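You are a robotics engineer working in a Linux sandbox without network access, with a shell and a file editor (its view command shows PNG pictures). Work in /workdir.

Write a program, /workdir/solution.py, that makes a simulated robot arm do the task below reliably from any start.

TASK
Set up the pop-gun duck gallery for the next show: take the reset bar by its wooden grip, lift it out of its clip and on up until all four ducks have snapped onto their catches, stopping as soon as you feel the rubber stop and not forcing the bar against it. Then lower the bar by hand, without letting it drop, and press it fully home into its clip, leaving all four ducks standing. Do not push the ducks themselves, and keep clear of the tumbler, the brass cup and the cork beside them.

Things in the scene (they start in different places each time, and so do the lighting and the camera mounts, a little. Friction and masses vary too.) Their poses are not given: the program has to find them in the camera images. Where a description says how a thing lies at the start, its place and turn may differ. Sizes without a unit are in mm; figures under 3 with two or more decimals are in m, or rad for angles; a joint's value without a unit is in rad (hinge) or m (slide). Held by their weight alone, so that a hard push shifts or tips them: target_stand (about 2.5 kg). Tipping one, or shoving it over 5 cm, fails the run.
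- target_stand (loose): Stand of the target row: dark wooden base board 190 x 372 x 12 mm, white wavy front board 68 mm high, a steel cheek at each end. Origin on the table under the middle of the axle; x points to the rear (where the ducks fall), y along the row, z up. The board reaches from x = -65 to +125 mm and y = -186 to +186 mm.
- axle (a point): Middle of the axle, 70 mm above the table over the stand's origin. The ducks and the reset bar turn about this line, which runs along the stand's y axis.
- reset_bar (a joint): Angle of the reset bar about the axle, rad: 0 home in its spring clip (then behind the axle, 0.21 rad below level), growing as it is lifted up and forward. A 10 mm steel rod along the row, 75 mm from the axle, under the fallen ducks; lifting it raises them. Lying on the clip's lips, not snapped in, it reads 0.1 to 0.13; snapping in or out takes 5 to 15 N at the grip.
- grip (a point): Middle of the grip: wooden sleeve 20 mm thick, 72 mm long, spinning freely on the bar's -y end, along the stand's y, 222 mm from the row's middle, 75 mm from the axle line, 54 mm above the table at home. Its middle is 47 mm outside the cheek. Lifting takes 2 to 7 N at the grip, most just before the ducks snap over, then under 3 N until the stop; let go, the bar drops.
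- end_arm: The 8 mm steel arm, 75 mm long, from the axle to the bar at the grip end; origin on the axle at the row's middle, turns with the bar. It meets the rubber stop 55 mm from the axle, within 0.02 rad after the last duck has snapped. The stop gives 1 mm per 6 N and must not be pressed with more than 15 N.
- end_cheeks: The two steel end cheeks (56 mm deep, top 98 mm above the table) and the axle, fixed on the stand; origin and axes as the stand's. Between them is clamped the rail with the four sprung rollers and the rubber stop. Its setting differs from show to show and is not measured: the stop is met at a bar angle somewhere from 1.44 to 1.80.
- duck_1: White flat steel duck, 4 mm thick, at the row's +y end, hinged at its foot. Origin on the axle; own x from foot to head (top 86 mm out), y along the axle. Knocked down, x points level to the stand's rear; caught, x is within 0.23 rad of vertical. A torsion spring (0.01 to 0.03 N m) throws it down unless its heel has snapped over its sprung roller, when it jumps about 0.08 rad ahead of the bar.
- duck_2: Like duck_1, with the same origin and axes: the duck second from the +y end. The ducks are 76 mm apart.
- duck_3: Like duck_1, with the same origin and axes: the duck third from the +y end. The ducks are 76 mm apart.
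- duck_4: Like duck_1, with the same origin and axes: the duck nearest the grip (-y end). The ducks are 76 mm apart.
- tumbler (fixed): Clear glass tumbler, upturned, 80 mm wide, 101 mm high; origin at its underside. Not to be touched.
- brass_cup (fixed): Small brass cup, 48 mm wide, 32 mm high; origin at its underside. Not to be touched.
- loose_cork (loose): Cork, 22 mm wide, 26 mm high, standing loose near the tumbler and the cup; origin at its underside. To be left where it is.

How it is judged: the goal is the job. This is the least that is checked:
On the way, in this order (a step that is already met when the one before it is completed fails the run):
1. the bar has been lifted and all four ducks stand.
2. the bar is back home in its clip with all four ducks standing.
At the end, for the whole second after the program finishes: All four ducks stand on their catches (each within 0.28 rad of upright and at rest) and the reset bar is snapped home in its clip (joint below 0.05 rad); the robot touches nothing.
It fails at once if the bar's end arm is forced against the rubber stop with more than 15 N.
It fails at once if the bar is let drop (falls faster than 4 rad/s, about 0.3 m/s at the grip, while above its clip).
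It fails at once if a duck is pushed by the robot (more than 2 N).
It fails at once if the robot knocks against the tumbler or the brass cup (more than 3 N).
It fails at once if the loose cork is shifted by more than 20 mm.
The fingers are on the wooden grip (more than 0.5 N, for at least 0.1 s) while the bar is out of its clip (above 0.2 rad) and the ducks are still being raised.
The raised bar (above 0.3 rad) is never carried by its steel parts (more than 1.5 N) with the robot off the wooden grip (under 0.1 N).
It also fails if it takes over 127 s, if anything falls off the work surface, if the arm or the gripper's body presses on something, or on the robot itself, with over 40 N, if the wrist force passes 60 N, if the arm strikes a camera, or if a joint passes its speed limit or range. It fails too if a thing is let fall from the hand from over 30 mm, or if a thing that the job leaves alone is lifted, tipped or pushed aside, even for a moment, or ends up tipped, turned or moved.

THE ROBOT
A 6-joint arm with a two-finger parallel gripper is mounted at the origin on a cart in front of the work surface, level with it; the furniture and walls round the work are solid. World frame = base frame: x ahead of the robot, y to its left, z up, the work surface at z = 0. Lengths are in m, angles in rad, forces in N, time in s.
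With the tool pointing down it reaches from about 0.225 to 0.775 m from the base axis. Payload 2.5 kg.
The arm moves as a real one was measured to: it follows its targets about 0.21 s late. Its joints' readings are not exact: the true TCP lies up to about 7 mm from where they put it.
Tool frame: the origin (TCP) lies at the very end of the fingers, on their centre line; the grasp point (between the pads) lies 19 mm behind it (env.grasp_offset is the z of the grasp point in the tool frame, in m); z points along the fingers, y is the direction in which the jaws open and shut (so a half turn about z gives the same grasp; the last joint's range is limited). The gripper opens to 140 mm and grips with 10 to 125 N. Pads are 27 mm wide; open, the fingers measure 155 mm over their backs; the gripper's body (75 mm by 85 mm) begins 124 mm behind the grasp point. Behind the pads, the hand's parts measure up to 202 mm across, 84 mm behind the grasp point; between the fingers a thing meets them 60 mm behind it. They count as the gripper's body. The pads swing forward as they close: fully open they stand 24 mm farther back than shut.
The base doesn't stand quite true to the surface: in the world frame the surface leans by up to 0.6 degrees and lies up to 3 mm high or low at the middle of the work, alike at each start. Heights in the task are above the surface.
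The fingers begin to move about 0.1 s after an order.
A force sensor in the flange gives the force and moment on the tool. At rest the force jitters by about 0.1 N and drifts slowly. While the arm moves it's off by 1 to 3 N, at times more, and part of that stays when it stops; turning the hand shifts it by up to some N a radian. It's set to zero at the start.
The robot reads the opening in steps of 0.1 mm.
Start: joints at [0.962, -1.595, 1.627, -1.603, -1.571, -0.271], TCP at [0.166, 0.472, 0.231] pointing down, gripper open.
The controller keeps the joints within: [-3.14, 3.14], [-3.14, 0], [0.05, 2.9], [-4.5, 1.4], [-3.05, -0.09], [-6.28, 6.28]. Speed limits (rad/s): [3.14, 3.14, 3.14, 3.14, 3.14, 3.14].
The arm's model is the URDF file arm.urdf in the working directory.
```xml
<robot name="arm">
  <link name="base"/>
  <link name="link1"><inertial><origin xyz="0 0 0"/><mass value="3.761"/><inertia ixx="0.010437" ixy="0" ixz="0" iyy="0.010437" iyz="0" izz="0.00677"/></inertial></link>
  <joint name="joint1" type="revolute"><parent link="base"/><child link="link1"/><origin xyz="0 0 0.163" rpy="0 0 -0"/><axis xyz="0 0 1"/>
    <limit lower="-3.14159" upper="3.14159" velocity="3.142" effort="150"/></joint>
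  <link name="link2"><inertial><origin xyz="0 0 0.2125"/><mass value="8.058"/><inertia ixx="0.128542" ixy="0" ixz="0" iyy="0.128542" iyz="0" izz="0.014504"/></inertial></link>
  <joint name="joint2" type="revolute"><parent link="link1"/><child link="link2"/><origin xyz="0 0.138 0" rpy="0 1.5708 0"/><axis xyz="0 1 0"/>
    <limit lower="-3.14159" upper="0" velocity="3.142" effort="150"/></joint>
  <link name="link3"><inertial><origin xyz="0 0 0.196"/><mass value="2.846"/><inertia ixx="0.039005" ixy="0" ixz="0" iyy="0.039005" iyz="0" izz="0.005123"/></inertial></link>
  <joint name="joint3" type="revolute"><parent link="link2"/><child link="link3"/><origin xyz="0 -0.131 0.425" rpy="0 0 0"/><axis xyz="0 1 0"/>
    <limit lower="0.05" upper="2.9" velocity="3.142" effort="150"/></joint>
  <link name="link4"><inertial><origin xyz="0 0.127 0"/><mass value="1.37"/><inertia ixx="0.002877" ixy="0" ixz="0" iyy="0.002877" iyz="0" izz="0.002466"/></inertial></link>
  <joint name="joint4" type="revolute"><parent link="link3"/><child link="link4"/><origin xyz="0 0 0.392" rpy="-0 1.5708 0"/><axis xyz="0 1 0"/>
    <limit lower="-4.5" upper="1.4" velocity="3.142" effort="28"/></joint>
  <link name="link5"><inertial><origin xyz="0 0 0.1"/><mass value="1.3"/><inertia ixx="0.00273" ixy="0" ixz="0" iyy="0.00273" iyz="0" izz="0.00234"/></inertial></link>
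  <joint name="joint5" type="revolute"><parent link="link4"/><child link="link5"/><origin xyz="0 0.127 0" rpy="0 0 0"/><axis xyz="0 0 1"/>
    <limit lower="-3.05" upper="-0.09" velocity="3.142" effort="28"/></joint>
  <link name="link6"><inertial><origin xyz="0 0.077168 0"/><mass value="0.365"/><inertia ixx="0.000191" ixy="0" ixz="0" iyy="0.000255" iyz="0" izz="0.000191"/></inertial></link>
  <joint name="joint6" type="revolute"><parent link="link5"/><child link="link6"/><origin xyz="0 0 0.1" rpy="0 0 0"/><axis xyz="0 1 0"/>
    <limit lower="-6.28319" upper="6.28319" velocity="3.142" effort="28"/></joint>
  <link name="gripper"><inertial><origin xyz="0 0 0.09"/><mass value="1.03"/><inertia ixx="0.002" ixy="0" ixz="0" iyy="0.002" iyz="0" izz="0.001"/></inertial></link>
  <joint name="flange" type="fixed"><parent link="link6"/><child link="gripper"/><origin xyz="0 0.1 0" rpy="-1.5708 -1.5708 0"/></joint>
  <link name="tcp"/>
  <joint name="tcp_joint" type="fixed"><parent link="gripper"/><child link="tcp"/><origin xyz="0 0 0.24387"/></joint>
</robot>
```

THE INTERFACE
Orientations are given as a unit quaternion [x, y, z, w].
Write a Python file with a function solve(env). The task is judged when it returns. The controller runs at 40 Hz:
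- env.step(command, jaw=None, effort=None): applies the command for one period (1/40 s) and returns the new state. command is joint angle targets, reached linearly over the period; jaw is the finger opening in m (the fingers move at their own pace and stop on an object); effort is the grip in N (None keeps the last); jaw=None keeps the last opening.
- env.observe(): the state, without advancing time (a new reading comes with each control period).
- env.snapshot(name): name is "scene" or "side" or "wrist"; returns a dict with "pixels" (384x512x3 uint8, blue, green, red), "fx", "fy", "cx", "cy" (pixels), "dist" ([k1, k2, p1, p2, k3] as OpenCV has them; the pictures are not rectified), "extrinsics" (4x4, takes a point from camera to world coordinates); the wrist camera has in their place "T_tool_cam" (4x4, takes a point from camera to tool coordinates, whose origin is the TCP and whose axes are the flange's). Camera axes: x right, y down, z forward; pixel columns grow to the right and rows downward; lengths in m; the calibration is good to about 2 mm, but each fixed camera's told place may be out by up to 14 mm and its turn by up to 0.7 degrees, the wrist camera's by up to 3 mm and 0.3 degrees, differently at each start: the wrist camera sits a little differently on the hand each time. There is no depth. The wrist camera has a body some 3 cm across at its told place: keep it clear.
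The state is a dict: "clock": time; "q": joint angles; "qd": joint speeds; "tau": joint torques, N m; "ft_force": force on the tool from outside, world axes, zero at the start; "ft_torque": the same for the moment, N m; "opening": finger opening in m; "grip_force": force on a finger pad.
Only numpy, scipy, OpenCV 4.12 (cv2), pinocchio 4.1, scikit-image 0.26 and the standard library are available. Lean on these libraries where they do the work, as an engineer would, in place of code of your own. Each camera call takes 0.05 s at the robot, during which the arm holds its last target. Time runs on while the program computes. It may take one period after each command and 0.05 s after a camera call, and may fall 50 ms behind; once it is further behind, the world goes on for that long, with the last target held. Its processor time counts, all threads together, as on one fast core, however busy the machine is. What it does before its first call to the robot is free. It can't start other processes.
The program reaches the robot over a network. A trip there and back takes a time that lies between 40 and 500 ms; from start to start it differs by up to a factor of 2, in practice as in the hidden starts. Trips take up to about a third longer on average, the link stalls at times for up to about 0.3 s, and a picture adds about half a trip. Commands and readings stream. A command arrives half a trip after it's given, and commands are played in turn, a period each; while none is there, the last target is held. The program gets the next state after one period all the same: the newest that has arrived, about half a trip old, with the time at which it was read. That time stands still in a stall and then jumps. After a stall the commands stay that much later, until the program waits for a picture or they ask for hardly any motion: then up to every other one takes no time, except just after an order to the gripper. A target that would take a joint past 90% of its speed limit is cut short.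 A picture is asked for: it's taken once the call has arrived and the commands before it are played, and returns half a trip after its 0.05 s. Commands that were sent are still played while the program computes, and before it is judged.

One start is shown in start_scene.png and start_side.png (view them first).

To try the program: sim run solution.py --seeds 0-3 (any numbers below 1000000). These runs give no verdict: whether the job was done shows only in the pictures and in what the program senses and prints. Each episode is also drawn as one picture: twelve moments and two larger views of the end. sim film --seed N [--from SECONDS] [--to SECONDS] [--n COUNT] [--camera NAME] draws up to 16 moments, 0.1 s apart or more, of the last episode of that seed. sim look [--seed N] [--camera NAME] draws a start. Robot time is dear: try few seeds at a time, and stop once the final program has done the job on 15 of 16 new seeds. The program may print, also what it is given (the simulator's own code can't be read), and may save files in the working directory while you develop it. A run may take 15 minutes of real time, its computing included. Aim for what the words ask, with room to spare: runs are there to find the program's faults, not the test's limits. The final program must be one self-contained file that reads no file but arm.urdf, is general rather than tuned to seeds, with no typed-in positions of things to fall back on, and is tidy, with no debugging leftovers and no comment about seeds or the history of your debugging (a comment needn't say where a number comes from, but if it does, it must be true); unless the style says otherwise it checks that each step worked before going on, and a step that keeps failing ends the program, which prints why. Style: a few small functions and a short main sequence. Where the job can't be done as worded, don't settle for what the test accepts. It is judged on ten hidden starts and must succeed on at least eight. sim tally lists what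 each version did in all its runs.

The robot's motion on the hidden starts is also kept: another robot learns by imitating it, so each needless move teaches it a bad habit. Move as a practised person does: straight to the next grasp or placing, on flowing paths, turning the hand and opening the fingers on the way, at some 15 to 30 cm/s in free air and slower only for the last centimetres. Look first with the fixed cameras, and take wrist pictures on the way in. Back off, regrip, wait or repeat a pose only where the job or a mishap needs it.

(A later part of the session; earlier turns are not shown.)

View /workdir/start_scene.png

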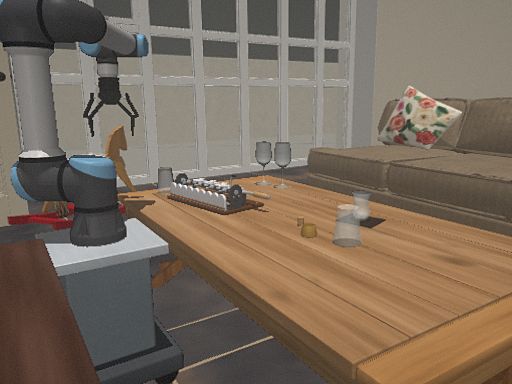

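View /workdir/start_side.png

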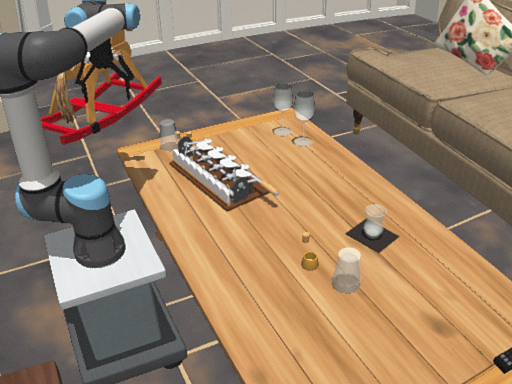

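```bash
cd /workdir; cat > part_arm.py <<'E'

# ------------------------------------------------------------------ motion

PERIOD = 1 / 40
SERVO_LAG = 0.10  # the part of the arm's lateness that leading the target makes up for
HAND_DOWN = np.array([[0.0, 1, 0], [1, 0, 0], [0, 0, -1]])  # jaws along x, camera towards +y
MODEL = pin.buildModelFromUrdf("arm.urdf")
DATA = MODEL.createData()
TCP = MODEL.getFrameId("tcp")


def tool_pose(q):
    pin.framesForwardKinematics(MODEL, DATA, np.asarray(q))
    return DATA.oMf[TCP].homogeneous


def joints_for(position, yaw, q):
    """Joint angles near q that put the TCP there, pointing down."""
    rotation = frame(position, yaw)[:3, :3] @ HAND_DOWN
    for _ in range(20):
        pose = tool_pose(q)
        error = np.r_[position - pose[:3, 3], pin.log3(rotation @ pose[:3, :3].T)]
        if np.abs(error).max() < 1e-7:
            return q
        q = q + np.linalg.solve(pin.computeFrameJacobian(MODEL, DATA, q, TCP, pin.LOCAL_WORLD_ALIGNED), error)
    raise Failure("the grip is out of reach")


class Arm:
    """Streams TCP targets and keeps the readings."""

    def __init__(self, env):
        self.env = env
        self.state = env.observe()
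        self.q = np.array(self.state["q"])
        pose = tool_pose(self.q)
        self.position, self.yaw = pose[:3, 3], yaw_of(pose[:3, :3] @ HAND_DOWN.T)
        self.forces = [self.state["ft_force"]]

    def step(self, position, yaw, **gripper):
        q = joints_for(position, yaw, self.q)
        self.state = self.env.step(q + (q - self.q) * SERVO_LAG / PERIOD, **gripper)
        self.q, self.position, self.yaw = q, position, yaw
        self.forces.append(self.state["ft_force"])

    def hold(self, seconds, **gripper):
        for _ in range(round(seconds / PERIOD)):
            self.step(self.position, self.yaw, **gripper)

    def move(self, corner, goal, yaw, speed, **gripper):
        """One smooth curve that sets off towards `corner` and arrives from it."""
        u = np.linspace(0, 1, 400)[:, None]
        path = (1 - u) ** 2 * self.position + 2 * u * (1 - u) * corner + u ** 2 * goal
        lengths = np.r_[0, np.cumsum(np.linalg.norm(np.diff(path, axis=0), axis=1))]
        pace = np.convolve(np.ones(int(lengths[-1] / speed / PERIOD) + 1), np.hanning(24))
        start_yaw = self.yaw
        for share in np.cumsum(pace) / pace.sum():
            position = np.array([np.interp(share * lengths[-1], lengths, axis) for axis in path.T])
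            self.step(position, start_yaw + share * (yaw - start_yaw), **gripper)

    def force(self, seconds):
        return np.mean(self.forces[-round(seconds / PERIOD):], axis=0)

E
cat > logwrap.py <<'E'

import pickle as _p, os as _os
class _L:
    def __init__(s,env): s.e=env; s.grasp_offset=env.grasp_offset; s.log=[]; s.shots=[]
    def observe(s): return s.e.observe()
    def step(s,c,**k):
        r=s.e.step(c,**k); s.log.append((c,r,k)); return r
    def snapshot(s,n):
        r=s.e.snapshot(n); s.shots.append((n,r,s.e.observe(),len(s.log))); return r
_solve=solve; _fit=fit_stand; _st=[]
def fit_stand(*a):
    _st.append(_fit(*a)); return _st[-1]
def solve(env):
    l=_L(env)
    try: _solve(l)
    finally:
        n='data/run_%d.pkl'%int(l.shots[0][1]['pixels'].sum()); print('LOG',n)
        _p.dump((l.log,l.shots,_st),open(n,'wb'))
E
cat > part_exp.py <<'E'
def solve(env):
    arm=Arm(env);c=env.snapshot('side');v=View(c,c['extrinsics'])
    st,_=match_stand(v,(.5,0),.45,np.radians(np.arange(-180,180,4)),.008)
    hover=transform(st,(.073,-.21,.15))
    arm.move(np.r_[hover[:2],arm.position[2]],hover,yaw_of(st),.28,jaw=.05,effort=25)
    arm.hold(.1)
    c=env.snapshot('wrist');v=View(c,tool_pose(arm.q)@wrist_mount(c,arm.state['opening']))
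    st,_=match_stand(v,st[:2,3],.05,yaw_of(st)+np.radians(np.arange(-6,6.1,2)),.003);st=fit_stand(v,st)
    stop=sight_stop(v,st);print(stop);stop=stop[0]
    P=lambda a:transform(st,bar_point(a)+(0,0,env.grasp_offset))
    yaw=yaw_of(st)
    arm.move(P(0)+(0,0,.08),P(0),yaw,.15)
    arm.hold(.8);f0=arm.force(.3)
    arm.hold(1.2,jaw=0.01)
    a=0;w=0
    while a<stop+.035:
        vv=.015 if a<.15 else .04 if a<stop-.35 else .003
        w+=np.clip(vv-w,-.003,.003);a+=w*PERIOD/.075;arm.step(P(a),yaw)
        f=st[:3,:3].T@(arm.force(.1)-f0)
        if np.linalg.norm(f)>30 or (a>1.3 and -f@tangent(a)>8):print('force',a,f);break
    arm.hold(1);w=0
    while a>-.005:
        vv=.01 if a<.25 else .05
        w+=np.clip(vv-w,-.003,.003);a-=w*PERIOD/.075;arm.step(P(a),yaw)
    arm.hold(1);arm.hold(.5,jaw=.05)
    arm.move(P(0)+(0,0,.05),P(0)+(0,0,.11),yaw,.15);arm.hold(.1)
    env.snapshot('wrist');env.snapshot('side');env.snapshot('scene')
E
cat > show.py <<'E'
import sys,pickle
exec(open('part_vision.py').read()+open('part_arm.py').read())
def load(n):
    log,shots,st=pickle.load(open(n,'rb'));st=st[0];I=np.linalg.inv(st);rows=[]
    for c,s,k in log:
        r=[s['clock']]
        for q in (c,s['q']):
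            p=transform(I,tool_pose(q)[:3,3])+(0,0,.0188)-(0,GRIP_Y,AXLE_Z)
            r+=[np.arctan2(p[2],p[0])+.21,np.hypot(p[0],p[2])*1e3-75,p[1]*1e3]
        rows.append(r+list(I[:3,:3]@s['ft_force'])+[s['opening']*1e3,s['grip_force']]+list(I[:3,:3]@s['ft_torque']))
    R=np.array(rows);i0=np.argmax(R[:,10]<26);R[:,7:10]-=R[i0-8:i0,7:10].mean(0);R[:,12:]-=R[i0-8:i0,12:].mean(0)
    for r in R: f=r[7:10].copy();r[7:10]=-f@tangent(r[4]),f@radial(r[4]),f[1]
    return R[i0-20:]
if __name__=='__main__':
    R=load(sys.argv[1]);print('t acmd rcmd ycmd a r y  load fr fy open grip mx my mz')
    for r in R[::int(sys.argv[2])]: print('%6.2f | %6.3f %5.1f %5.1f | %6.3f %5.1f %5.1f | %6.1f %6.1f %6.1f | %5.1f %4.0f | %5.2f %5.2f %5.2f'%tuple(r))
E
cat part_vision.py part_arm.py part_exp.py logwrap.py > exp.py; sim run exp.py --seeds 0; python3 show.py data/run_*.pkl 3
```

```text
seed 0: ran (29.52 s, 0.07 s of it while the program computed)
  peaks (forces smoothed over 0.04 s; joint_speed as a share of its limit): {'wrist_N': 12.57, 'joint_speed': 0.26}
  printed:
    (np.float64(1.7499999999999925), np.float32(4.166399), np.float32(5.0207367))
    LOG data/run_70136597.pkl
seed 0 drawn, picture: /workdir/pics/film_10_0.png
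1 run
t acmd rcmd ycmd a r y  load fr fy open grip mx my mz
  6.70 |  0.000  -0.0   0.0 |  0.000  -0.0   0.0 |   -0.0    0.0   -0.1 |  50.0    0 | -0.00 -0.01 -0.00
  6.78 |  0.000  -0.0   0.0 | -0.000   0.0  -0.0 |   -0.1   -0.1    0.1 |  50.0    0 |  0.00  0.01 -0.00
  6.87 |  0.000  -0.0   0.0 | -0.000   0.0   0.0 |    0.1   -0.1   -0.1 |  50.0    0 |  0.01  0.00  0.01
  6.95 |  0.000  -0.0   0.0 | -0.000   0.0   0.0 |   -0.2   -0.1    0.0 |  50.0    0 | -0.00  0.00  0.00
  7.00 |  0.000  -0.0   0.0 | -0.000  -0.0   0.0 |   -0.0   -0.0    0.2 |  50.0    0 |  0.00 -0.00  0.01
  7.10 |  0.000  -0.0   0.0 | -0.000   0.0  -0.0 |   -0.0   -0.0    0.1 |  50.0    0 | -0.00  0.00  0.01
  7.17 |  0.000  -0.0   0.0 | -0.000   0.0  -0.0 |   -0.1    0.0   -0.0 |  36.0    0 |  0.01  0.00 -0.00
  7.25 |  0.000  -0.0   0.0 | -0.000  -0.1  -0.0 |   -3.3   -2.6    0.6 |  18.4   27 |  0.31  0.75  0.00
  7.33 |  0.000  -0.0   0.0 |  0.001  -0.1  -0.0 |   -1.6   -1.7    0.5 |  18.4   26 |  0.16  0.56  0.00
  7.39 |  0.000  -0.0   0.0 |  0.001  -0.1  -0.0 |   -1.4   -1.9    0.4 |  18.4   26 |  0.14  0.55 -0.00
  7.47 |  0.000  -0.0   0.0 |  0.001  -0.1  -0.0 |   -1.3   -1.7    0.4 |  18.4   26 |  0.15  0.54 -0.00
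  7.53 |  0.000  -0.0   0.0 |  0.001  -0.1   0.0 |   -1.3   -1.8    0.4 |  18.4   26 |  0.15  0.55  0.01
  7.62 |  0.000  -0.0   0.0 |  0.001  -0.1   0.0 |   -1.5   -1.9    0.5 |  18.4   26 |  0.15  0.55 -0.00
  7.70 |  0.000  -0.0   0.0 |  0.001  -0.1   0.0 |   -1.5   -1.9    0.3 |  18.4   26 |  0.15  0.54 -0.01
  7.76 |  0.000  -0.0   0.0 |  0.001  -0.1  -0.0 |   -1.3   -1.7    0.5 |  18.4   26 |  0.15  0.54 -0.00
  7.84 |  0.000  -0.0   0.0 |  0.001  -0.1  -0.0 |   -1.4   -1.7    0.4 |  18.4   26 |  0.15  0.55  0.00
  7.92 |  0.018   0.0   0.0 |  0.001  -0.1  -0.0 |   -1.5   -1.8    0.4 |  18.4   26 |  0.15  0.55 -0.00
  7.99 |  0.040   0.0   0.0 |  0.001  -0.1  -0.0 |   -1.3   -1.7    0.3 |  18.4   26 |  0.15  0.55  0.00
  8.07 |  0.055   0.0   0.0 |  0.001  -0.1  -0.0 |   -1.4   -1.5    0.6 |  18.4   26 |  0.14  0.54 -0.01
  8.15 |  0.070   0.0   0.0 |  0.001  -0.1  -0.0 |   -1.5   -1.7    0.6 |  18.4   26 |  0.15  0.55  0.00
  8.22 |  0.085   0.0   0.0 |  0.001  -0.1   0.0 |   -1.5   -1.7    0.3 |  18.4   26 |  0.15  0.54  0.00
  8.28 |  0.100   0.0   0.0 |  0.002  -0.1  -0.0 |   -0.3   -1.1    0.3 |  18.4   26 |  0.07  0.46  0.01
  8.38 |  0.115   0.0   0.0 |  0.006  -0.2   0.0 |    6.3    1.5   -1.3 |  18.4   26 | -0.34 -0.07  0.00
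  8.44 |  0.130   0.0   0.0 |  0.013  -0.3   0.1 |    8.0    2.2   -1.6 |  18.4   26 | -0.51 -0.37  0.01
  8.53 |  0.145   0.0   0.0 |  0.027  -0.3   0.1 |    7.2    1.8   -1.3 |  18.4   26 | -0.44 -0.26  0.00
  8.59 |  0.160   0.0   0.0 |  0.040  -0.3   0.1 |    6.7    1.3   -1.1 |  18.4   26 | -0.36 -0.14  0.01
  8.68 |  0.180   0.0   0.0 |  0.058  -0.3   0.0 |    5.5    0.3   -1.2 |  18.4   26 | -0.27  0.00  0.01
  8.73 |  0.216   0.1   0.0 |  0.071  -0.3   0.0 |    4.4    0.3   -0.7 |  18.4   26 | -0.22  0.10  0.00
  8.82 |  0.261   0.1   0.0 |  0.089  -0.3   0.1 |    4.0   -1.0   -0.1 |  18.4   26 | -0.12  0.25 -0.00
  8.89 |  0.306   0.1   0.0 |  0.105  -0.3   0.0 |    2.7   -1.5   -0.1 |  18.4   26 | -0.07  0.38  0.00
  8.97 |  0.346   0.1   0.0 |  0.121  -0.3   0.0 |    3.5   -1.9   -1.1 |  18.4   26 | -0.14  0.38  0.01
  9.04 |  0.386   0.1   0.0 |  0.134  -0.3   0.0 |    4.5   -1.3   -1.3 |  18.4   26 | -0.22  0.19  0.01
  9.12 |  0.426   0.1   0.0 |  0.152  -0.3   0.1 |    5.5   -0.5   -1.3 |  18.4   26 | -0.33 -0.01  0.02
  9.18 |  0.466   0.1   0.0 |  0.170  -0.4   0.0 |    5.1   -0.5   -1.2 |  18.4   26 | -0.30  0.00  0.01
  9.25 |  0.506   0.1   0.0 |  0.195  -0.4   0.0 |    5.3   -0.5   -1.2 |  18.4   26 | -0.32 -0.02  0.01
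  9.34 |  0.546   0.1   0.0 |  0.238  -0.4   0.0 |    5.7    0.3   -0.7 |  18.4   26 | -0.30 -0.01 -0.00
  9.41 |  0.586   0.1   0.0 |  0.273  -0.4  -0.0 |    5.6   -1.5   -1.3 |  18.4   26 | -0.38  0.07  0.02
  9.45 |  0.626   0.1   0.0 |  0.295  -0.5  -0.0 |    5.7   -1.5   -1.4 |  18.4   26 | -0.40  0.11  0.02
  9.57 |  0.666   0.1   0.0 |  0.357  -0.5  -0.0 |    5.6   -1.8   -1.7 |  18.4   26 | -0.41  0.12  0.02
  9.64 |  0.706   0.1   0.0 |  0.397  -0.5  -0.0 |    5.5   -1.4   -2.4 |  18.4   26 | -0.43  0.12  0.01
  9.72 |  0.746   0.1   0.0 |  0.441  -0.5  -0.0 |    5.9   -2.3   -2.0 |  18.4   26 | -0.40  0.18  0.01
  9.78 |  0.786   0.1   0.0 |  0.469  -0.6  -0.0 |    5.6   -2.7   -2.1 |  18.4   26 | -0.42  0.21  0.03
  9.88 |  0.826   0.1   0.0 |  0.511  -0.6  -0.0 |    5.2   -2.5   -1.5 |  18.4   26 | -0.43  0.15  0.02
  9.93 |  0.866   0.1   0.0 |  0.539  -0.6  -0.0 |    4.8   -3.1   -1.6 |  18.4   26 | -0.42  0.17  0.02
 10.02 |  0.906   0.1   0.0 |  0.582  -0.6  -0.0 |    5.5   -4.1   -1.5 |  18.4   26 | -0.41  0.18  0.02
 10.09 |  0.946   0.1   0.0 |  0.621  -0.7  -0.0 |    5.1   -2.8   -0.7 |  18.4   26 | -0.37  0.16  0.01
 10.17 |  0.986   0.1   0.0 |  0.661  -0.7   0.0 |    5.7   -3.2   -0.7 |  18.4   26 | -0.40  0.12  0.01
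 10.24 |  1.026   0.1   0.0 |  0.701  -0.7   0.0 |    5.0   -3.6   -1.1 |  18.4   26 | -0.39  0.14  0.01
 10.32 |  1.066   0.1   0.0 |  0.746  -0.7  -0.0 |    4.8   -3.4   -1.3 |  18.4   26 | -0.39  0.15  0.01
 10.38 |  1.106   0.1   0.0 |  0.777  -0.8  -0.0 |    5.0   -4.4   -1.2 |  18.4   26 | -0.38  0.15  0.02
 10.45 |  1.146   0.1   0.0 |  0.813  -0.8   0.0 |    5.4   -4.6   -0.4 |  18.4   26 | -0.37  0.14 -0.00
 10.55 |  1.186   0.1   0.0 |  0.866  -0.8   0.0 |    4.6   -4.5   -1.1 |  18.4   26 | -0.37  0.15  0.01
 10.62 |  1.226   0.1   0.0 |  0.902  -0.8   0.0 |    4.6   -4.5   -1.5 |  18.4   26 | -0.38  0.14  0.00
 10.67 |  1.266   0.1   0.0 |  0.929  -0.8   0.0 |    4.8   -3.8   -1.8 |  18.4   26 | -0.39  0.12  0.01
 10.77 |  1.306   0.1   0.0 |  0.983  -0.8   0.0 |    3.9   -5.4   -1.2 |  18.4   26 | -0.37  0.12  0.01
 10.84 |  1.346   0.1   0.0 |  1.023  -0.8   0.0 |    4.2   -5.3   -1.2 |  18.4   26 | -0.37  0.12  0.00
 10.93 |  1.386   0.1   0.0 |  1.068  -0.9   0.0 |    4.7   -6.5   -1.4 |  18.4   26 | -0.37  0.10  0.01
 10.97 |  1.426   0.1   0.0 |  1.091  -0.9   0.0 |    5.1   -6.0   -1.0 |  18.4   26 | -0.37  0.07  0.00
 11.07 |  1.466   0.1   0.0 |  1.145  -0.9   0.1 |    4.4   -6.6   -1.2 |  18.4   26 | -0.38  0.07  0.01
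 11.13 |  1.488   0.1   0.0 |  1.180  -0.9   0.1 |    3.6   -6.8   -1.8 |  18.4   26 | -0.38  0.07  0.01
 11.22 |  1.501   0.0   0.0 |  1.225  -0.9   0.1 |    3.8   -8.2   -1.0 |  18.4   26 | -0.38  0.03  0.01
 11.30 |  1.505   0.0   0.0 |  1.270  -0.9   0.1 |    3.0   -7.4   -1.4 |  18.4   26 | -0.38  0.02  0.01
 11.38 |  1.500   0.0   0.0 |  1.311  -1.0   0.1 |    3.2   -7.6   -1.5 |  18.4   26 | -0.36  0.02  0.00
 11.45 |  1.502   0.0   0.0 |  1.351  -1.0   0.1 |    3.7   -8.4   -1.3 |  18.4   26 | -0.36  0.01  0.00
 11.52 |  1.505   0.0   0.0 |  1.387  -1.0   0.1 |    3.4   -8.4   -1.1 |  18.4   26 | -0.35 -0.03 -0.00
 11.59 |  1.508   0.0   0.0 |  1.426  -1.0   0.1 |    2.9   -7.9   -0.6 |  18.4   26 | -0.34 -0.02  0.00
 11.67 |  1.511   0.0   0.0 |  1.456  -0.9   0.1 |    2.6   -8.0   -1.6 |  18.4   26 | -0.41 -0.08  0.01
 11.73 |  1.514   0.0   0.0 |  1.477  -0.9   0.1 |    3.5   -7.9   -1.8 |  18.4   26 | -0.43 -0.13  0.01
 11.82 |  1.517   0.0   0.0 |  1.491  -0.9   0.1 |    3.7   -8.7   -1.6 |  18.4   25 | -0.44 -0.25  0.01
 11.90 |  1.520   0.0   0.0 |  1.498  -0.9   0.1 |    4.6   -8.7   -1.7 |  18.4   25 | -0.47 -0.39  0.02
 11.96 |  1.523   0.0   0.0 |  1.501  -0.9   0.1 |    4.7   -9.2   -1.5 |  18.4   25 | -0.44 -0.35 -0.03
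 12.04 |  1.526   0.0   0.0 |  1.506  -1.0   0.1 |    4.2   -9.6   -1.6 |  18.4   25 | -0.44 -0.35 -0.04
 12.12 |  1.529   0.0   0.0 |  1.509  -1.0   0.1 |    4.5   -9.8   -1.5 |  18.4   25 | -0.42 -0.34 -0.05
 12.20 |  1.532   0.0   0.0 |  1.513  -1.1   0.2 |    4.4  -10.1   -1.4 |  18.4   25 | -0.42 -0.33 -0.05
 12.27 |  1.535   0.0   0.0 |  1.516  -1.1   0.2 |    3.8  -10.7   -1.4 |  18.4   25 | -0.41 -0.30 -0.07
 12.33 |  1.538   0.0   0.0 |  1.518  -1.1   0.2 |    4.0  -10.3   -0.8 |  18.4   25 | -0.40 -0.29 -0.07
 12.42 |  1.541   0.0   0.0 |  1.522  -1.2   0.2 |    3.5  -11.2   -1.0 |  18.4   25 | -0.41 -0.28 -0.07
 12.49 |  1.544   0.0   0.0 |  1.525  -1.2   0.2 |    4.1  -10.6   -0.9 |  18.4   25 | -0.39 -0.31 -0.08
 12.57 |  1.547   0.0   0.0 |  1.528  -1.2   0.2 |    4.2  -11.1   -0.7 |  18.4   25 | -0.37 -0.31 -0.09
 12.64 |  1.550   0.0   0.0 |  1.531  -1.2   0.2 |    4.0  -10.9   -0.7 |  18.4   25 | -0.35 -0.31 -0.11
 12.72 |  1.553   0.0   0.0 |  1.534  -1.2   0.2 |    4.1  -11.5   -0.6 |  18.4   25 | -0.33 -0.32 -0.10
 12.78 |  1.556   0.0   0.0 |  1.537  -1.2   0.2 |    4.2  -11.1   -0.4 |  18.4   25 | -0.31 -0.33 -0.12
 12.87 |  1.559   0.0   0.0 |  1.540  -1.2   0.2 |    4.2  -11.1   -0.7 |  18.4   25 | -0.28 -0.33 -0.13
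 12.92 |  1.562   0.0   0.0 |  1.542  -1.2   0.3 |    4.1  -11.3   -0.8 |  18.4   25 | -0.28 -0.32 -0.12
 13.02 |  1.565   0.0   0.0 |  1.546  -1.3   0.3 |    4.5  -11.2   -0.8 |  18.4   25 | -0.25 -0.34 -0.14
 13.08 |  1.568   0.0   0.0 |  1.549  -1.3   0.3 |    4.4  -10.8   -0.5 |  18.4   25 | -0.21 -0.34 -0.15
 13.16 |  1.571   0.0   0.0 |  1.552  -1.3   0.3 |    4.2  -11.1   -0.6 |  18.4   25 | -0.20 -0.35 -0.15
 13.25 |  1.574   0.0   0.0 |  1.556  -1.3   0.3 |    4.0  -11.4   -0.6 |  18.4   25 | -0.17 -0.35 -0.15
 13.32 |  1.577   0.0   0.0 |  1.558  -1.3   0.3 |    3.9  -11.4   -1.0 |  18.4   25 | -0.16 -0.34 -0.16
 13.40 |  1.580   0.0   0.0 |  1.562  -1.3   0.3 |    3.2  -11.6   -0.5 |  18.4   25 | -0.13 -0.33 -0.17
 13.47 |  1.583   0.0   0.0 |  1.565  -1.3   0.4 |    3.0  -11.7   -0.3 |  18.4   25 | -0.11 -0.33 -0.19
 13.54 |  1.586   0.0   0.0 |  1.567  -1.3   0.4 |    3.0  -11.7    0.0 |  18.4   25 | -0.07 -0.35 -0.20
 13.62 |  1.589   0.0   0.0 |  1.570  -1.3   0.4 |    3.2  -11.7   -0.1 |  18.4   25 | -0.07 -0.35 -0.20
 13.70 |  1.592   0.0   0.0 |  1.574  -1.3   0.4 |    3.4  -11.8   -0.4 |  18.4   25 | -0.06 -0.35 -0.20
 13.78 |  1.595   0.0   0.0 |  1.577  -1.3   0.4 |    3.5  -11.8   -0.2 |  18.4   25 | -0.04 -0.37 -0.23
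 13.84 |  1.598   0.0   0.0 |  1.579  -1.3   0.4 |    3.4  -11.9   -0.2 |  18.4   25 | -0.01 -0.38 -0.24
 13.92 |  1.601   0.0   0.0 |  1.582  -1.3   0.4 |    3.0  -11.9    0.1 |  18.4   25 | -0.00 -0.38 -0.24
 14.00 |  1.604   0.0   0.0 |  1.586  -1.3   0.4 |    3.2  -11.6    0.5 |  18.4   25 |  0.02 -0.37 -0.25
 14.06 |  1.607   0.0   0.0 |  1.588  -1.3   0.4 |    3.0  -11.8    0.7 |  18.4   25 |  0.04 -0.38 -0.26
 14.14 |  1.610   0.0   0.0 |  1.591  -1.3   0.4 |    3.2  -12.2    0.7 |  18.4   25 |  0.06 -0.39 -0.26
 14.21 |  1.613   0.0   0.0 |  1.594  -1.3   0.4 |    3.0  -11.7    0.5 |  18.4   25 |  0.07 -0.38 -0.27
 14.29 |  1.616   0.0   0.0 |  1.597  -1.3   0.4 |    3.0  -12.0    0.8 |  18.4   25 |  0.09 -0.39 -0.28
 14.38 |  1.619   0.0   0.0 |  1.601  -1.3   0.5 |    2.9  -11.8    0.5 |  18.4   25 |  0.10 -0.39 -0.29
 14.45 |  1.622   0.0   0.0 |  1.604  -1.3   0.5 |    2.8  -12.0    0.3 |  18.4   25 |  0.09 -0.41 -0.29
 14.52 |  1.625   0.0   0.0 |  1.607  -1.3   0.5 |    2.8  -11.9    0.4 |  18.4   25 |  0.10 -0.40 -0.30
 14.60 |  1.628   0.0   0.0 |  1.610  -1.3   0.5 |    3.0  -12.0    0.4 |  18.4   25 |  0.10 -0.41 -0.32
 14.68 |  1.631   0.0   0.0 |  1.613  -1.3   0.5 |    3.2  -12.4    0.4 |  18.4   25 |  0.12 -0.42 -0.32
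 14.74 |  1.634   0.0   0.0 |  1.616  -1.3   0.5 |    3.0  -12.6    0.3 |  18.4   25 |  0.12 -0.43 -0.32
 14.82 |  1.637   0.0   0.0 |  1.619  -1.3   0.5 |    3.0  -12.4    0.4 |  18.4   25 |  0.13 -0.44 -0.33
 14.88 |  1.640   0.0   0.0 |  1.621  -1.3   0.5 |    3.2  -12.4    0.2 |  18.4   25 |  0.13 -0.45 -0.33
 14.96 |  1.643   0.0   0.0 |  1.624  -1.3   0.5 |    3.1  -12.3    0.6 |  18.4   25 |  0.13 -0.45 -0.36
 15.05 |  1.646   0.0   0.0 |  1.628  -1.3   0.5 |    3.0  -12.1    0.2 |  18.4   25 |  0.13 -0.45 -0.36
 15.11 |  1.649   0.0   0.0 |  1.631  -1.3   0.5 |    3.0  -12.3    0.5 |  18.4   26 |  0.14 -0.46 -0.37
 15.20 |  1.652   0.0   0.0 |  1.634  -1.3   0.5 |    2.6  -12.1    0.1 |  18.4   26 |  0.14 -0.46 -0.37
 15.25 |  1.655   0.0   0.0 |  1.636  -1.3   0.5 |    2.8  -11.9    0.3 |  18.4   26 |  0.13 -0.47 -0.39
 15.32 |  1.658   0.0   0.0 |  1.639  -1.3   0.5 |    2.9  -12.1   -0.0 |  18.4   26 |  0.14 -0.47 -0.39
 15.42 |  1.661   0.0   0.0 |  1.643  -1.3   0.5 |    2.3  -12.4    0.1 |  18.4   26 |  0.14 -0.48 -0.40
 15.49 |  1.664   0.0   0.0 |  1.646  -1.3   0.5 |    2.5  -12.4    0.1 |  18.4   26 |  0.13 -0.47 -0.40
 15.57 |  1.667   0.0   0.0 |  1.649  -1.3   0.5 |    2.6  -12.2   -0.3 |  18.4   26 |  0.12 -0.50 -0.42
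 15.64 |  1.670   0.0   0.0 |  1.652  -1.3   0.5 |    3.3  -12.5   -0.0 |  18.4   26 |  0.13 -0.51 -0.42
 15.71 |  1.673   0.0   0.0 |  1.655  -1.3   0.5 |    3.5  -12.1    0.5 |  18.4   26 |  0.14 -0.53 -0.43
 15.78 |  1.676   0.0   0.0 |  1.658  -1.3   0.5 |    3.5  -12.6    0.5 |  18.4   26 |  0.14 -0.54 -0.44
 15.88 |  1.679   0.0   0.0 |  1.661  -1.3   0.5 |    2.9  -12.3    0.5 |  18.4   26 |  0.15 -0.53 -0.45
 15.92 |  1.682   0.0   0.0 |  1.663  -1.3   0.5 |    2.9  -12.7    0.7 |  18.4   26 |  0.15 -0.53 -0.45
 16.00 |  1.685   0.0   0.0 |  1.666  -1.3   0.5 |    3.0  -12.4    0.9 |  18.4   26 |  0.16 -0.53 -0.46
 16.09 |  1.688   0.0   0.0 |  1.670  -1.3   0.5 |    2.9  -12.4    1.0 |  18.4   26 |  0.16 -0.54 -0.48
 16.16 |  1.691   0.0   0.0 |  1.673  -1.3   0.5 |    2.9  -12.7    1.1 |  18.4   26 |  0.15 -0.54 -0.49
 16.24 |  1.694   0.0   0.0 |  1.676  -1.2   0.5 |    2.7  -12.3    0.8 |  18.4   26 |  0.15 -0.54 -0.48
 16.32 |  1.697   0.0   0.0 |  1.679  -1.2   0.5 |    2.4  -12.3    0.9 |  18.4   26 |  0.15 -0.54 -0.48
 16.38 |  1.700   0.0   0.0 |  1.682  -1.3   0.5 |    2.2  -12.2    0.8 |  18.4   26 |  0.14 -0.53 -0.50
 16.40 |  1.703   0.0   0.0 |  1.683  -1.2   0.5 |    2.1  -12.4    0.6 |  18.4   26 |  0.14 -0.54 -0.49
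 16.54 |  1.706   0.0   0.0 |  1.688  -1.2   0.5 |    2.8  -12.5    0.8 |  18.4   26 |  0.14 -0.57 -0.52
 16.62 |  1.709   0.0   0.0 |  1.691  -1.2   0.5 |    2.8  -12.4    0.8 |  18.4   26 |  0.13 -0.58 -0.53
 16.68 |  1.712   0.0   0.0 |  1.694  -1.2   0.5 |    2.5  -12.8    1.1 |  18.4   26 |  0.15 -0.57 -0.53
 16.76 |  1.715   0.0   0.0 |  1.697  -1.2   0.5 |    2.5  -12.8    1.3 |  18.4   26 |  0.14 -0.57 -0.54
 16.84 |  1.718   0.0   0.0 |  1.699  -1.2   0.5 |    3.0  -12.8    1.0 |  18.4   26 |  0.14 -0.60 -0.55
 16.89 |  1.721   0.0   0.0 |  1.701  -1.2   0.5 |    3.0  -12.7    0.6 |  18.4   26 |  0.12 -0.60 -0.54
 16.99 |  1.724   0.0   0.0 |  1.705  -1.2   0.5 |    2.8  -12.6    0.2 |  18.4   26 |  0.11 -0.61 -0.55
 17.07 |  1.727   0.0   0.0 |  1.708  -1.2   0.5 |    2.8  -12.3    0.9 |  18.4   26 |  0.11 -0.61 -0.56
 17.15 |  1.730   0.0   0.0 |  1.711  -1.2   0.5 |    2.4  -12.4    0.4 |  18.4   26 |  0.12 -0.61 -0.56
 17.19 |  1.733   0.0   0.0 |  1.713  -1.2   0.5 |    2.7  -12.4    0.6 |  18.4   26 |  0.12 -0.62 -0.57
 17.28 |  1.736   0.0   0.0 |  1.717  -1.2   0.5 |    2.8  -12.5    0.5 |  18.4   26 |  0.10 -0.63 -0.58
 17.36 |  1.739   0.0   0.0 |  1.720  -1.2   0.5 |    2.5  -12.6    0.1 |  18.4   26 |  0.10 -0.63 -0.59
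 17.44 |  1.742   0.0   0.0 |  1.723  -1.2   0.4 |    2.4  -12.7   -0.3 |  18.4   26 |  0.08 -0.63 -0.58
 17.52 |  1.745   0.0   0.0 |  1.726  -1.2   0.4 |    2.2  -12.9   -0.3 |  18.4   26 |  0.06 -0.64 -0.58
 17.60 |  1.748   0.0   0.0 |  1.729  -1.2   0.5 |    2.1  -13.6   -0.5 |  18.4   26 |  0.06 -0.63 -0.60
 17.68 |  1.751   0.0   0.0 |  1.732  -1.2   0.4 |    1.9  -13.5   -0.4 |  18.4   26 |  0.06 -0.64 -0.60
 17.73 |  1.754   0.0   0.0 |  1.735  -1.2   0.4 |    1.9  -13.5    0.0 |  18.4   26 |  0.07 -0.63 -0.61
 17.81 |  1.757   0.0   0.0 |  1.738  -1.2   0.4 |    1.8  -13.2    0.3 |  18.4   27 |  0.07 -0.64 -0.61
 17.90 |  1.760   0.0   0.0 |  1.741  -1.2   0.4 |    1.9  -13.2    0.5 |  18.4   27 |  0.07 -0.66 -0.63
 17.95 |  1.763   0.0   0.0 |  1.743  -1.2   0.4 |    2.0  -12.9    0.4 |  18.4   27 |  0.07 -0.66 -0.64
 18.04 |  1.766   0.0   0.0 |  1.747  -1.2   0.4 |    2.5  -12.6    0.2 |  18.4   27 |  0.08 -0.68 -0.64
 18.12 |  1.769   0.0   0.0 |  1.750  -1.2   0.4 |    2.6  -12.6    0.4 |  18.4   27 |  0.07 -0.67 -0.65
 18.19 |  1.772   0.0   0.0 |  1.753  -1.2   0.4 |    2.2  -12.8    0.1 |  18.4   27 |  0.07 -0.68 -0.65
 18.26 |  1.775   0.0   0.0 |  1.756  -1.2   0.4 |    2.1  -12.7    0.0 |  18.4   27 |  0.06 -0.68 -0.66
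 18.33 |  1.778   0.0   0.0 |  1.759  -1.2   0.4 |    2.5  -12.8   -0.4 |  18.4   27 |  0.03 -0.70 -0.67
 18.43 |  1.781   0.0   0.0 |  1.763  -1.1   0.4 |    2.1  -12.4   -0.2 |  18.6   27 |  0.04 -0.69 -0.67
 18.49 |  1.784   0.0   0.0 |  1.765  -1.2   0.4 |    2.5  -12.3   -0.3 |  18.6   27 |  0.04 -0.72 -0.67
 18.57 |  1.787   0.0   0.0 |  1.768  -1.1   0.4 |    2.3  -12.1   -0.1 |  18.6   27 |  0.04 -0.71 -0.69
 18.64 |  1.790   0.0   0.0 |  1.771  -1.1   0.4 |    2.0  -12.2   -0.2 |  18.6   27 |  0.03 -0.71 -0.70
 18.72 |  1.786  -0.0   0.0 |  1.774  -1.1   0.4 |    1.9  -12.4   -0.1 |  18.6   27 |  0.03 -0.71 -0.70
 18.78 |  1.786  -0.0   0.0 |  1.777  -1.1   0.4 |    2.1  -12.5    0.2 |  18.6   27 |  0.04 -0.72 -0.71
 18.87 |  1.786  -0.0   0.0 |  1.780  -1.1   0.4 |    2.2  -12.5   -0.2 |  18.6   27 |  0.03 -0.72 -0.71
 18.93 |  1.786  -0.0   0.0 |  1.783  -1.1   0.4 |    2.5  -12.7   -0.4 |  18.6   27 |  0.01 -0.74 -0.72
 19.01 |  1.786  -0.0   0.0 |  1.786  -1.1   0.4 |    2.2  -12.9   -0.5 |  18.6   27 |  0.01 -0.73 -0.72
 19.09 |  1.786  -0.0   0.0 |  1.789  -1.1   0.4 |    2.5  -12.7   -0.8 |  18.6   27 |  0.00 -0.76 -0.73
 19.14 |  1.786  -0.0   0.0 |  1.791  -1.1   0.4 |    2.2  -12.7   -0.4 |  18.6   27 |  0.02 -0.73 -0.73
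 19.25 |  1.786  -0.0   0.0 |  1.792  -1.1   0.4 |    2.5  -12.6   -0.1 |  18.6   28 |  0.02 -0.75 -0.74
 19.31 |  1.786  -0.0   0.0 |  1.792  -1.1   0.4 |    2.5  -12.6   -0.2 |  18.6   28 |  0.01 -0.76 -0.74
 19.40 |  1.786  -0.0   0.0 |  1.792  -1.1   0.4 |    2.3  -12.6   -0.4 |  18.6   28 |  0.01 -0.76 -0.73
 19.48 |  1.786  -0.0   0.0 |  1.792  -1.1   0.4 |    2.4  -12.9   -0.2 |  18.6   28 |  0.02 -0.76 -0.73
 19.54 |  1.786  -0.0   0.0 |  1.792  -1.1   0.4 |    2.4  -12.5   -0.3 |  18.6   28 |  0.02 -0.76 -0.73
 19.62 |  1.786  -0.0   0.0 |  1.792  -1.1   0.4 |    2.6  -12.7   -0.1 |  18.6   28 |  0.02 -0.75 -0.74
 19.68 |  1.775   0.0   0.0 |  1.792  -1.1   0.4 |    2.5  -12.7   -0.3 |  18.6   28 |  0.02 -0.76 -0.73
 19.77 |  1.751   0.0   0.0 |  1.792  -1.1   0.4 |    2.6  -12.6   -0.1 |  18.6   28 |  0.02 -0.76 -0.73
 19.82 |  1.718   0.0   0.0 |  1.792  -1.1   0.4 |    2.4  -12.6   -0.1 |  18.6   28 |  0.02 -0.77 -0.74
 19.91 |  1.676   0.1   0.0 |  1.792  -1.1   0.4 |    2.5  -12.7   -0.1 |  18.6   28 |  0.03 -0.76 -0.74
 19.99 |  1.625   0.1   0.0 |  1.792  -1.1   0.4 |    2.7  -12.6   -0.1 |  18.6   28 |  0.02 -0.76 -0.74
 20.06 |  1.566   0.2   0.0 |  1.792  -1.1   0.4 |    2.6  -12.5   -0.2 |  18.6   28 |  0.02 -0.74 -0.73
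 20.15 |  1.516   0.2   0.0 |  1.787  -1.1   0.5 |    2.0  -12.5    0.1 |  18.6   27 |  0.14 -0.57 -0.74
 20.21 |  1.466   0.2   0.0 |  1.779  -1.2   0.5 |    1.2  -12.7    0.4 |  18.6   27 |  0.12 -0.50 -0.70
 20.29 |  1.416   0.2   0.0 |  1.758  -1.2   0.4 |    1.1  -12.6   -0.1 |  18.4   27 |  0.05 -0.45 -0.64
 20.36 |  1.366   0.2   0.0 |  1.732  -1.2   0.4 |    0.5  -12.7   -0.7 |  18.4   27 | -0.06 -0.39 -0.56
 20.44 |  1.316   0.2   0.0 |  1.690  -1.2   0.3 |    1.7  -12.0   -0.4 |  18.4   26 | -0.18 -0.29 -0.46
 20.51 |  1.266   0.2   0.0 |  1.650  -1.3   0.3 |    1.8  -12.3   -0.8 |  18.4   26 | -0.28 -0.26 -0.34
 20.57 |  1.216   0.2   0.0 |  1.606  -1.3   0.2 |    1.8  -11.5   -0.8 |  18.4   25 | -0.32 -0.14 -0.21
 20.67 |  1.166   0.2   0.0 |  1.544  -1.3   0.2 |    2.4  -11.9   -1.1 |  18.4   25 | -0.48 -0.00 -0.04
 20.75 |  1.116   0.2   0.0 |  1.487  -1.2   0.2 |    0.7   -9.5   -0.7 |  18.4   25 | -0.26  0.21  0.07
 20.81 |  1.066   0.2   0.0 |  1.448  -1.2   0.2 |    0.4   -9.5   -1.0 |  18.4   25 | -0.26  0.27  0.08
 20.88 |  1.016   0.2   0.0 |  1.403  -1.2   0.2 |    1.7   -9.1   -0.9 |  18.4   25 | -0.20  0.28  0.09
 20.96 |  0.966   0.2   0.0 |  1.347  -1.2   0.2 |    2.4   -8.1   -0.6 |  18.4   25 | -0.16  0.29  0.09
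 21.05 |  0.916   0.2   0.0 |  1.287  -1.1   0.2 |    1.6   -8.5   -0.6 |  18.4   26 | -0.12  0.38  0.10
 21.12 |  0.866   0.2   0.0 |  1.244  -1.1   0.2 |    2.3   -7.8   -0.1 |  18.4   26 | -0.09  0.39  0.10
 21.17 |  0.816   0.2   0.0 |  1.210  -1.1   0.2 |    2.1   -7.0   -0.0 |  18.4   26 | -0.06  0.41  0.10
 21.27 |  0.766   0.2   0.0 |  1.138  -1.1   0.2 |    2.7   -7.1    0.5 |  18.4   26 | -0.02  0.46  0.09
 21.34 |  0.716   0.2   0.0 |  1.093  -1.1   0.2 |    2.5   -6.4    0.1 |  18.4   26 | -0.00  0.46  0.10
 21.39 |  0.666   0.2   0.0 |  1.059  -1.1   0.3 |    2.6   -6.4   -0.1 |  18.4   26 | -0.00  0.47  0.10
 21.48 |  0.616   0.2   0.0 |  0.998  -1.1   0.2 |    3.1   -6.8    0.5 |  18.4   26 |  0.05  0.50  0.09
 21.57 |  0.566   0.2   0.0 |  0.936  -1.1   0.3 |    4.0   -6.1    0.5 |  18.4   26 |  0.05  0.51  0.10
 21.65 |  0.516   0.2   0.0 |  0.885  -1.0   0.3 |    3.6   -5.9    0.9 |  18.4   26 |  0.08  0.54  0.10
 21.72 |  0.466   0.2   0.0 |  0.841  -1.0   0.3 |    3.6   -5.5    0.1 |  18.4   26 |  0.09  0.57  0.10
 21.78 |  0.416   0.2   0.0 |  0.796  -1.0   0.3 |    3.8   -4.6    1.2 |  18.4   26 |  0.13  0.56  0.10
 21.88 |  0.367   0.2   0.0 |  0.734  -1.0   0.3 |    3.2   -5.2   -0.4 |  18.4   26 |  0.10  0.61  0.11
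 21.94 |  0.317   0.2   0.0 |  0.689  -0.9   0.3 |    3.3   -4.4    1.0 |  18.4   26 |  0.15  0.61  0.10
 22.02 |  0.267   0.2   0.0 |  0.638  -0.9   0.3 |    4.1   -4.5    0.6 |  18.4   26 |  0.15  0.61  0.10
 22.09 |  0.217   0.2   0.0 |  0.588  -0.9   0.3 |    3.8   -4.3    0.4 |  18.4   26 |  0.15  0.64  0.10
 22.16 |  0.172   0.2   0.0 |  0.543  -0.9   0.3 |    4.3   -4.5    0.4 |  18.4   26 |  0.14  0.65  0.11
 22.22 |  0.142   0.1   0.0 |  0.504  -0.8   0.3 |    4.2   -4.0    0.8 |  18.4   26 |  0.19  0.65  0.10
 22.32 |  0.122   0.1   0.0 |  0.437  -0.8   0.3 |    3.9   -3.1    1.0 |  18.4   26 |  0.19  0.66  0.10
 22.38 |  0.111   0.0   0.0 |  0.397  -0.8   0.3 |    3.9   -3.3    1.7 |  18.4   26 |  0.21  0.69  0.10
 22.47 |  0.109   0.0   0.0 |  0.336  -0.7   0.3 |    4.3   -3.5    0.9 |  18.4   26 |  0.19  0.70  0.10
 22.54 |  0.101   0.0   0.0 |  0.286  -0.7   0.3 |    4.5   -2.8    0.4 |  18.4   26 |  0.19  0.70  0.10
 22.62 |  0.091   0.0   0.0 |  0.231  -0.7   0.3 |    4.9   -2.9    0.1 |  18.4   26 |  0.16  0.66  0.10
 22.70 |  0.081   0.0   0.0 |  0.189  -0.6   0.3 |    5.0   -2.0    0.4 |  18.4   26 |  0.14  0.64  0.10
 22.77 |  0.071   0.0   0.0 |  0.159  -0.6   0.3 |    4.1   -2.2    0.6 |  18.4   26 |  0.15  0.68  0.10
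 22.84 |  0.061   0.0   0.0 |  0.134  -0.6   0.2 |    1.2   -3.1    1.5 |  18.4   26 |  0.31  1.02  0.09
 22.92 |  0.051   0.0   0.0 |  0.120  -0.6   0.2 |   -0.2   -4.1    1.4 |  18.4   26 |  0.35  1.17  0.08
 22.99 |  0.041   0.0   0.0 |  0.111  -0.4   0.2 |   -1.8   -4.2    1.2 |  18.4   26 |  0.43  1.20  0.11
 23.07 |  0.031   0.0   0.0 |  0.101  -0.4   0.2 |   -1.1   -4.3    0.5 |  18.4   26 |  0.36  1.13  0.12
 23.13 |  0.021   0.0   0.0 |  0.091  -0.4   0.2 |   -0.3   -3.3    0.6 |  18.4   26 |  0.34  1.05  0.11
 23.23 |  0.011   0.0   0.0 |  0.078  -0.4   0.2 |    0.7   -3.9    1.4 |  18.4   26 |  0.30  0.96  0.11
 23.29 |  0.001   0.0   0.0 |  0.068  -0.4   0.2 |    1.5   -3.1    1.2 |  18.4   26 |  0.27  0.87  0.11
 23.37 | -0.009   0.0   0.0 |  0.057  -0.4   0.2 |    1.9   -2.5    0.9 |  18.4   26 |  0.22  0.78  0.10
 23.42 | -0.019   0.0   0.0 |  0.050  -0.4   0.2 |    2.5   -2.3    0.8 |  18.4   26 |  0.17  0.72  0.11
 23.50 | -0.006  -0.0   0.0 |  0.038  -0.4   0.2 |    3.2   -1.9    0.8 |  18.4   26 |  0.13  0.64  0.11
 23.57 | -0.006  -0.0   0.0 |  0.027  -0.4   0.2 |    3.8   -1.1   -0.1 |  18.4   26 |  0.07  0.55  0.11
 23.64 | -0.006  -0.0   0.0 |  0.018  -0.4   0.2 |    4.4   -1.4   -0.6 |  18.4   26 |  0.02  0.51  0.12
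 23.75 | -0.006  -0.0   0.0 |  0.003  -0.4   0.2 |    3.4   -1.8   -0.1 |  18.4   26 |  0.07  0.51  0.11
 23.82 | -0.006  -0.0   0.0 | -0.001  -0.3   0.2 |   -3.3   -5.0    1.1 |  18.4   27 |  0.56  1.24  0.11
 23.88 | -0.006  -0.0   0.0 | -0.002  -0.2   0.1 |   -6.7   -6.8    1.8 |  18.4   27 |  0.78  1.57  0.11
 23.97 | -0.006  -0.0   0.0 | -0.002  -0.2   0.2 |   -5.8   -6.8    2.0 |  18.4   27 |  0.78  1.61  0.11
 24.04 | -0.006  -0.0   0.0 | -0.002  -0.2   0.2 |   -5.7   -6.7    1.9 |  18.4   27 |  0.78  1.60  0.10
 24.06 | -0.006  -0.0   0.0 | -0.002  -0.2   0.1 |   -5.7   -6.6    1.8 |  18.4   27 |  0.78  1.60  0.10
 24.06 | -0.006  -0.0   0.0 | -0.002  -0.2   0.1 |   -5.7   -6.6    1.8 |  18.4   27 |  0.78  1.60  0.10
 24.06 | -0.006  -0.0   0.0 | -0.002  -0.2   0.1 |   -5.7   -6.6    1.8 |  18.4   27 |  0.78  1.60  0.10
 24.34 | -0.006  -0.0   0.0 | -0.002  -0.2   0.2 |   -5.7   -6.6    1.5 |  18.4   27 |  0.77  1.59  0.10
 24.41 | -0.006  -0.0   0.0 | -0.002  -0.2   0.2 |   -5.7   -6.6    2.0 |  18.4   27 |  0.78  1.59  0.10
 24.49 | -0.006  -0.0   0.0 | -0.002  -0.2   0.1 |   -5.7   -6.4    1.8 |  18.4   27 |  0.79  1.59  0.10
 24.57 | -0.006  -0.0   0.0 | -0.002  -0.2   0.2 |   -5.6   -6.5    1.9 |  18.4   27 |  0.78  1.59  0.10
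 24.64 | -0.006  -0.0   0.0 | -0.002  -0.2   0.2 |   -5.6   -6.5    1.8 |  18.4   27 |  0.78  1.59  0.10
 24.73 | -0.006  -0.0   0.0 | -0.002  -0.2   0.2 |   -5.6   -6.8    2.0 |  18.4   27 |  0.78  1.59  0.10
 24.79 | -0.006  -0.0   0.0 | -0.002  -0.2   0.2 |   -5.7   -6.6    1.7 |  18.4   27 |  0.77  1.59  0.10
 24.88 | -0.006  -0.0   0.0 | -0.002  -0.2   0.2 |   -5.6   -6.6    1.9 |  18.4   27 |  0.78  1.60  0.10
 24.93 | -0.006  -0.0   0.0 | -0.003  -0.1   0.1 |    0.4   -0.9   -0.3 |  24.4    0 |  0.01  0.10  0.01
 25.02 | -0.004  -0.0   0.0 | -0.005  -0.0   0.0 |   -0.2   -0.2   -0.4 |  47.1    0 | -0.02  0.01 -0.00
 25.09 |  0.017  -0.4   0.0 | -0.006  -0.0   0.0 |    0.2   -0.1   -0.5 |  49.9    0 | -0.01  0.01  0.00
 25.15 |  0.078  -1.1   0.0 | -0.006  -0.0   0.0 |    0.2   -0.1   -0.6 |  50.0    0 | -0.02  0.01  0.01
 25.25 |  0.190  -1.8   0.0 | -0.006  -0.0   0.0 |    0.1   -0.1   -0.7 |  50.0    0 | -0.02  0.01  0.01
 25.29 |  0.340  -1.2   0.1 | -0.006   0.0  -0.0 |   -0.2   -0.1   -0.6 |  50.0    0 | -0.02  0.01  0.01
 25.40 |  0.499   1.3   0.1 | -0.006  -0.0   0.0 |    0.1   -0.1   -0.8 |  50.0    0 | -0.01  0.01 -0.00
 25.47 |  0.641   5.4   0.1 | -0.005  -0.0   0.0 |    0.1   -0.1   -0.6 |  50.0    0 | -0.02  0.01  0.00
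 25.53 |  0.759  10.7   0.1 |  0.000  -0.2   0.0 |    0.0   -0.6   -0.6 |  50.0    0 | -0.01  0.02  0.01
 25.62 |  0.862  16.9   0.1 |  0.032  -0.7   0.1 |    0.5   -0.4   -0.5 |  50.0    0 | -0.00  0.01  0.00
 25.69 |  0.951  24.0   0.1 |  0.084  -1.3   0.1 |    0.6   -1.1   -0.3 |  50.0    0 | -0.01  0.02  0.01
 25.77 |  1.026  31.7   0.1 |  0.178  -1.8   0.1 |   -0.4   -0.6    0.1 |  50.0    0 | -0.00  0.03  0.00
 25.85 |  1.083  38.8   0.1 |  0.313  -1.4   0.0 |    0.8   -0.8   -0.6 |  50.0    0 | -0.00  0.02 -0.00
 25.93 |  1.117  43.8   0.1 |  0.449   0.4   0.0 |   -0.0   -0.6   -0.3 |  50.0    0 | -0.00  0.02  0.00
 26.00 |  1.131  46.1   0.0 |  0.583   3.8   0.0 |   -0.3   -0.6    0.3 |  50.0    0 |  0.03  0.01 -0.01
 26.06 |  1.130  46.1   0.0 |  0.679   7.3  -0.0 |   -0.3   -0.9   -0.7 |  50.0    0 | -0.01  0.01  0.01
 26.14 |  1.125  45.2   0.0 |  0.803  13.5  -0.0 |    1.8   -1.0   -1.2 |  50.0    0 | -0.03 -0.01  0.01
 26.22 |  1.121  44.6  -0.0 |  0.899  20.1  -0.0 |    0.5   -1.9    0.2 |  50.0    0 | -0.01  0.01  0.01
 26.29 |  1.120  44.5   0.0 |  0.979  27.2  -0.0 |    0.2   -1.1   -0.0 |  50.0    0 | -0.01  0.01  0.01
 26.37 |  1.120  44.5   0.0 |  1.040  33.9  -0.1 |   -0.6   -0.2   -1.1 |  50.0    0 | -0.01  0.01  0.01
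```

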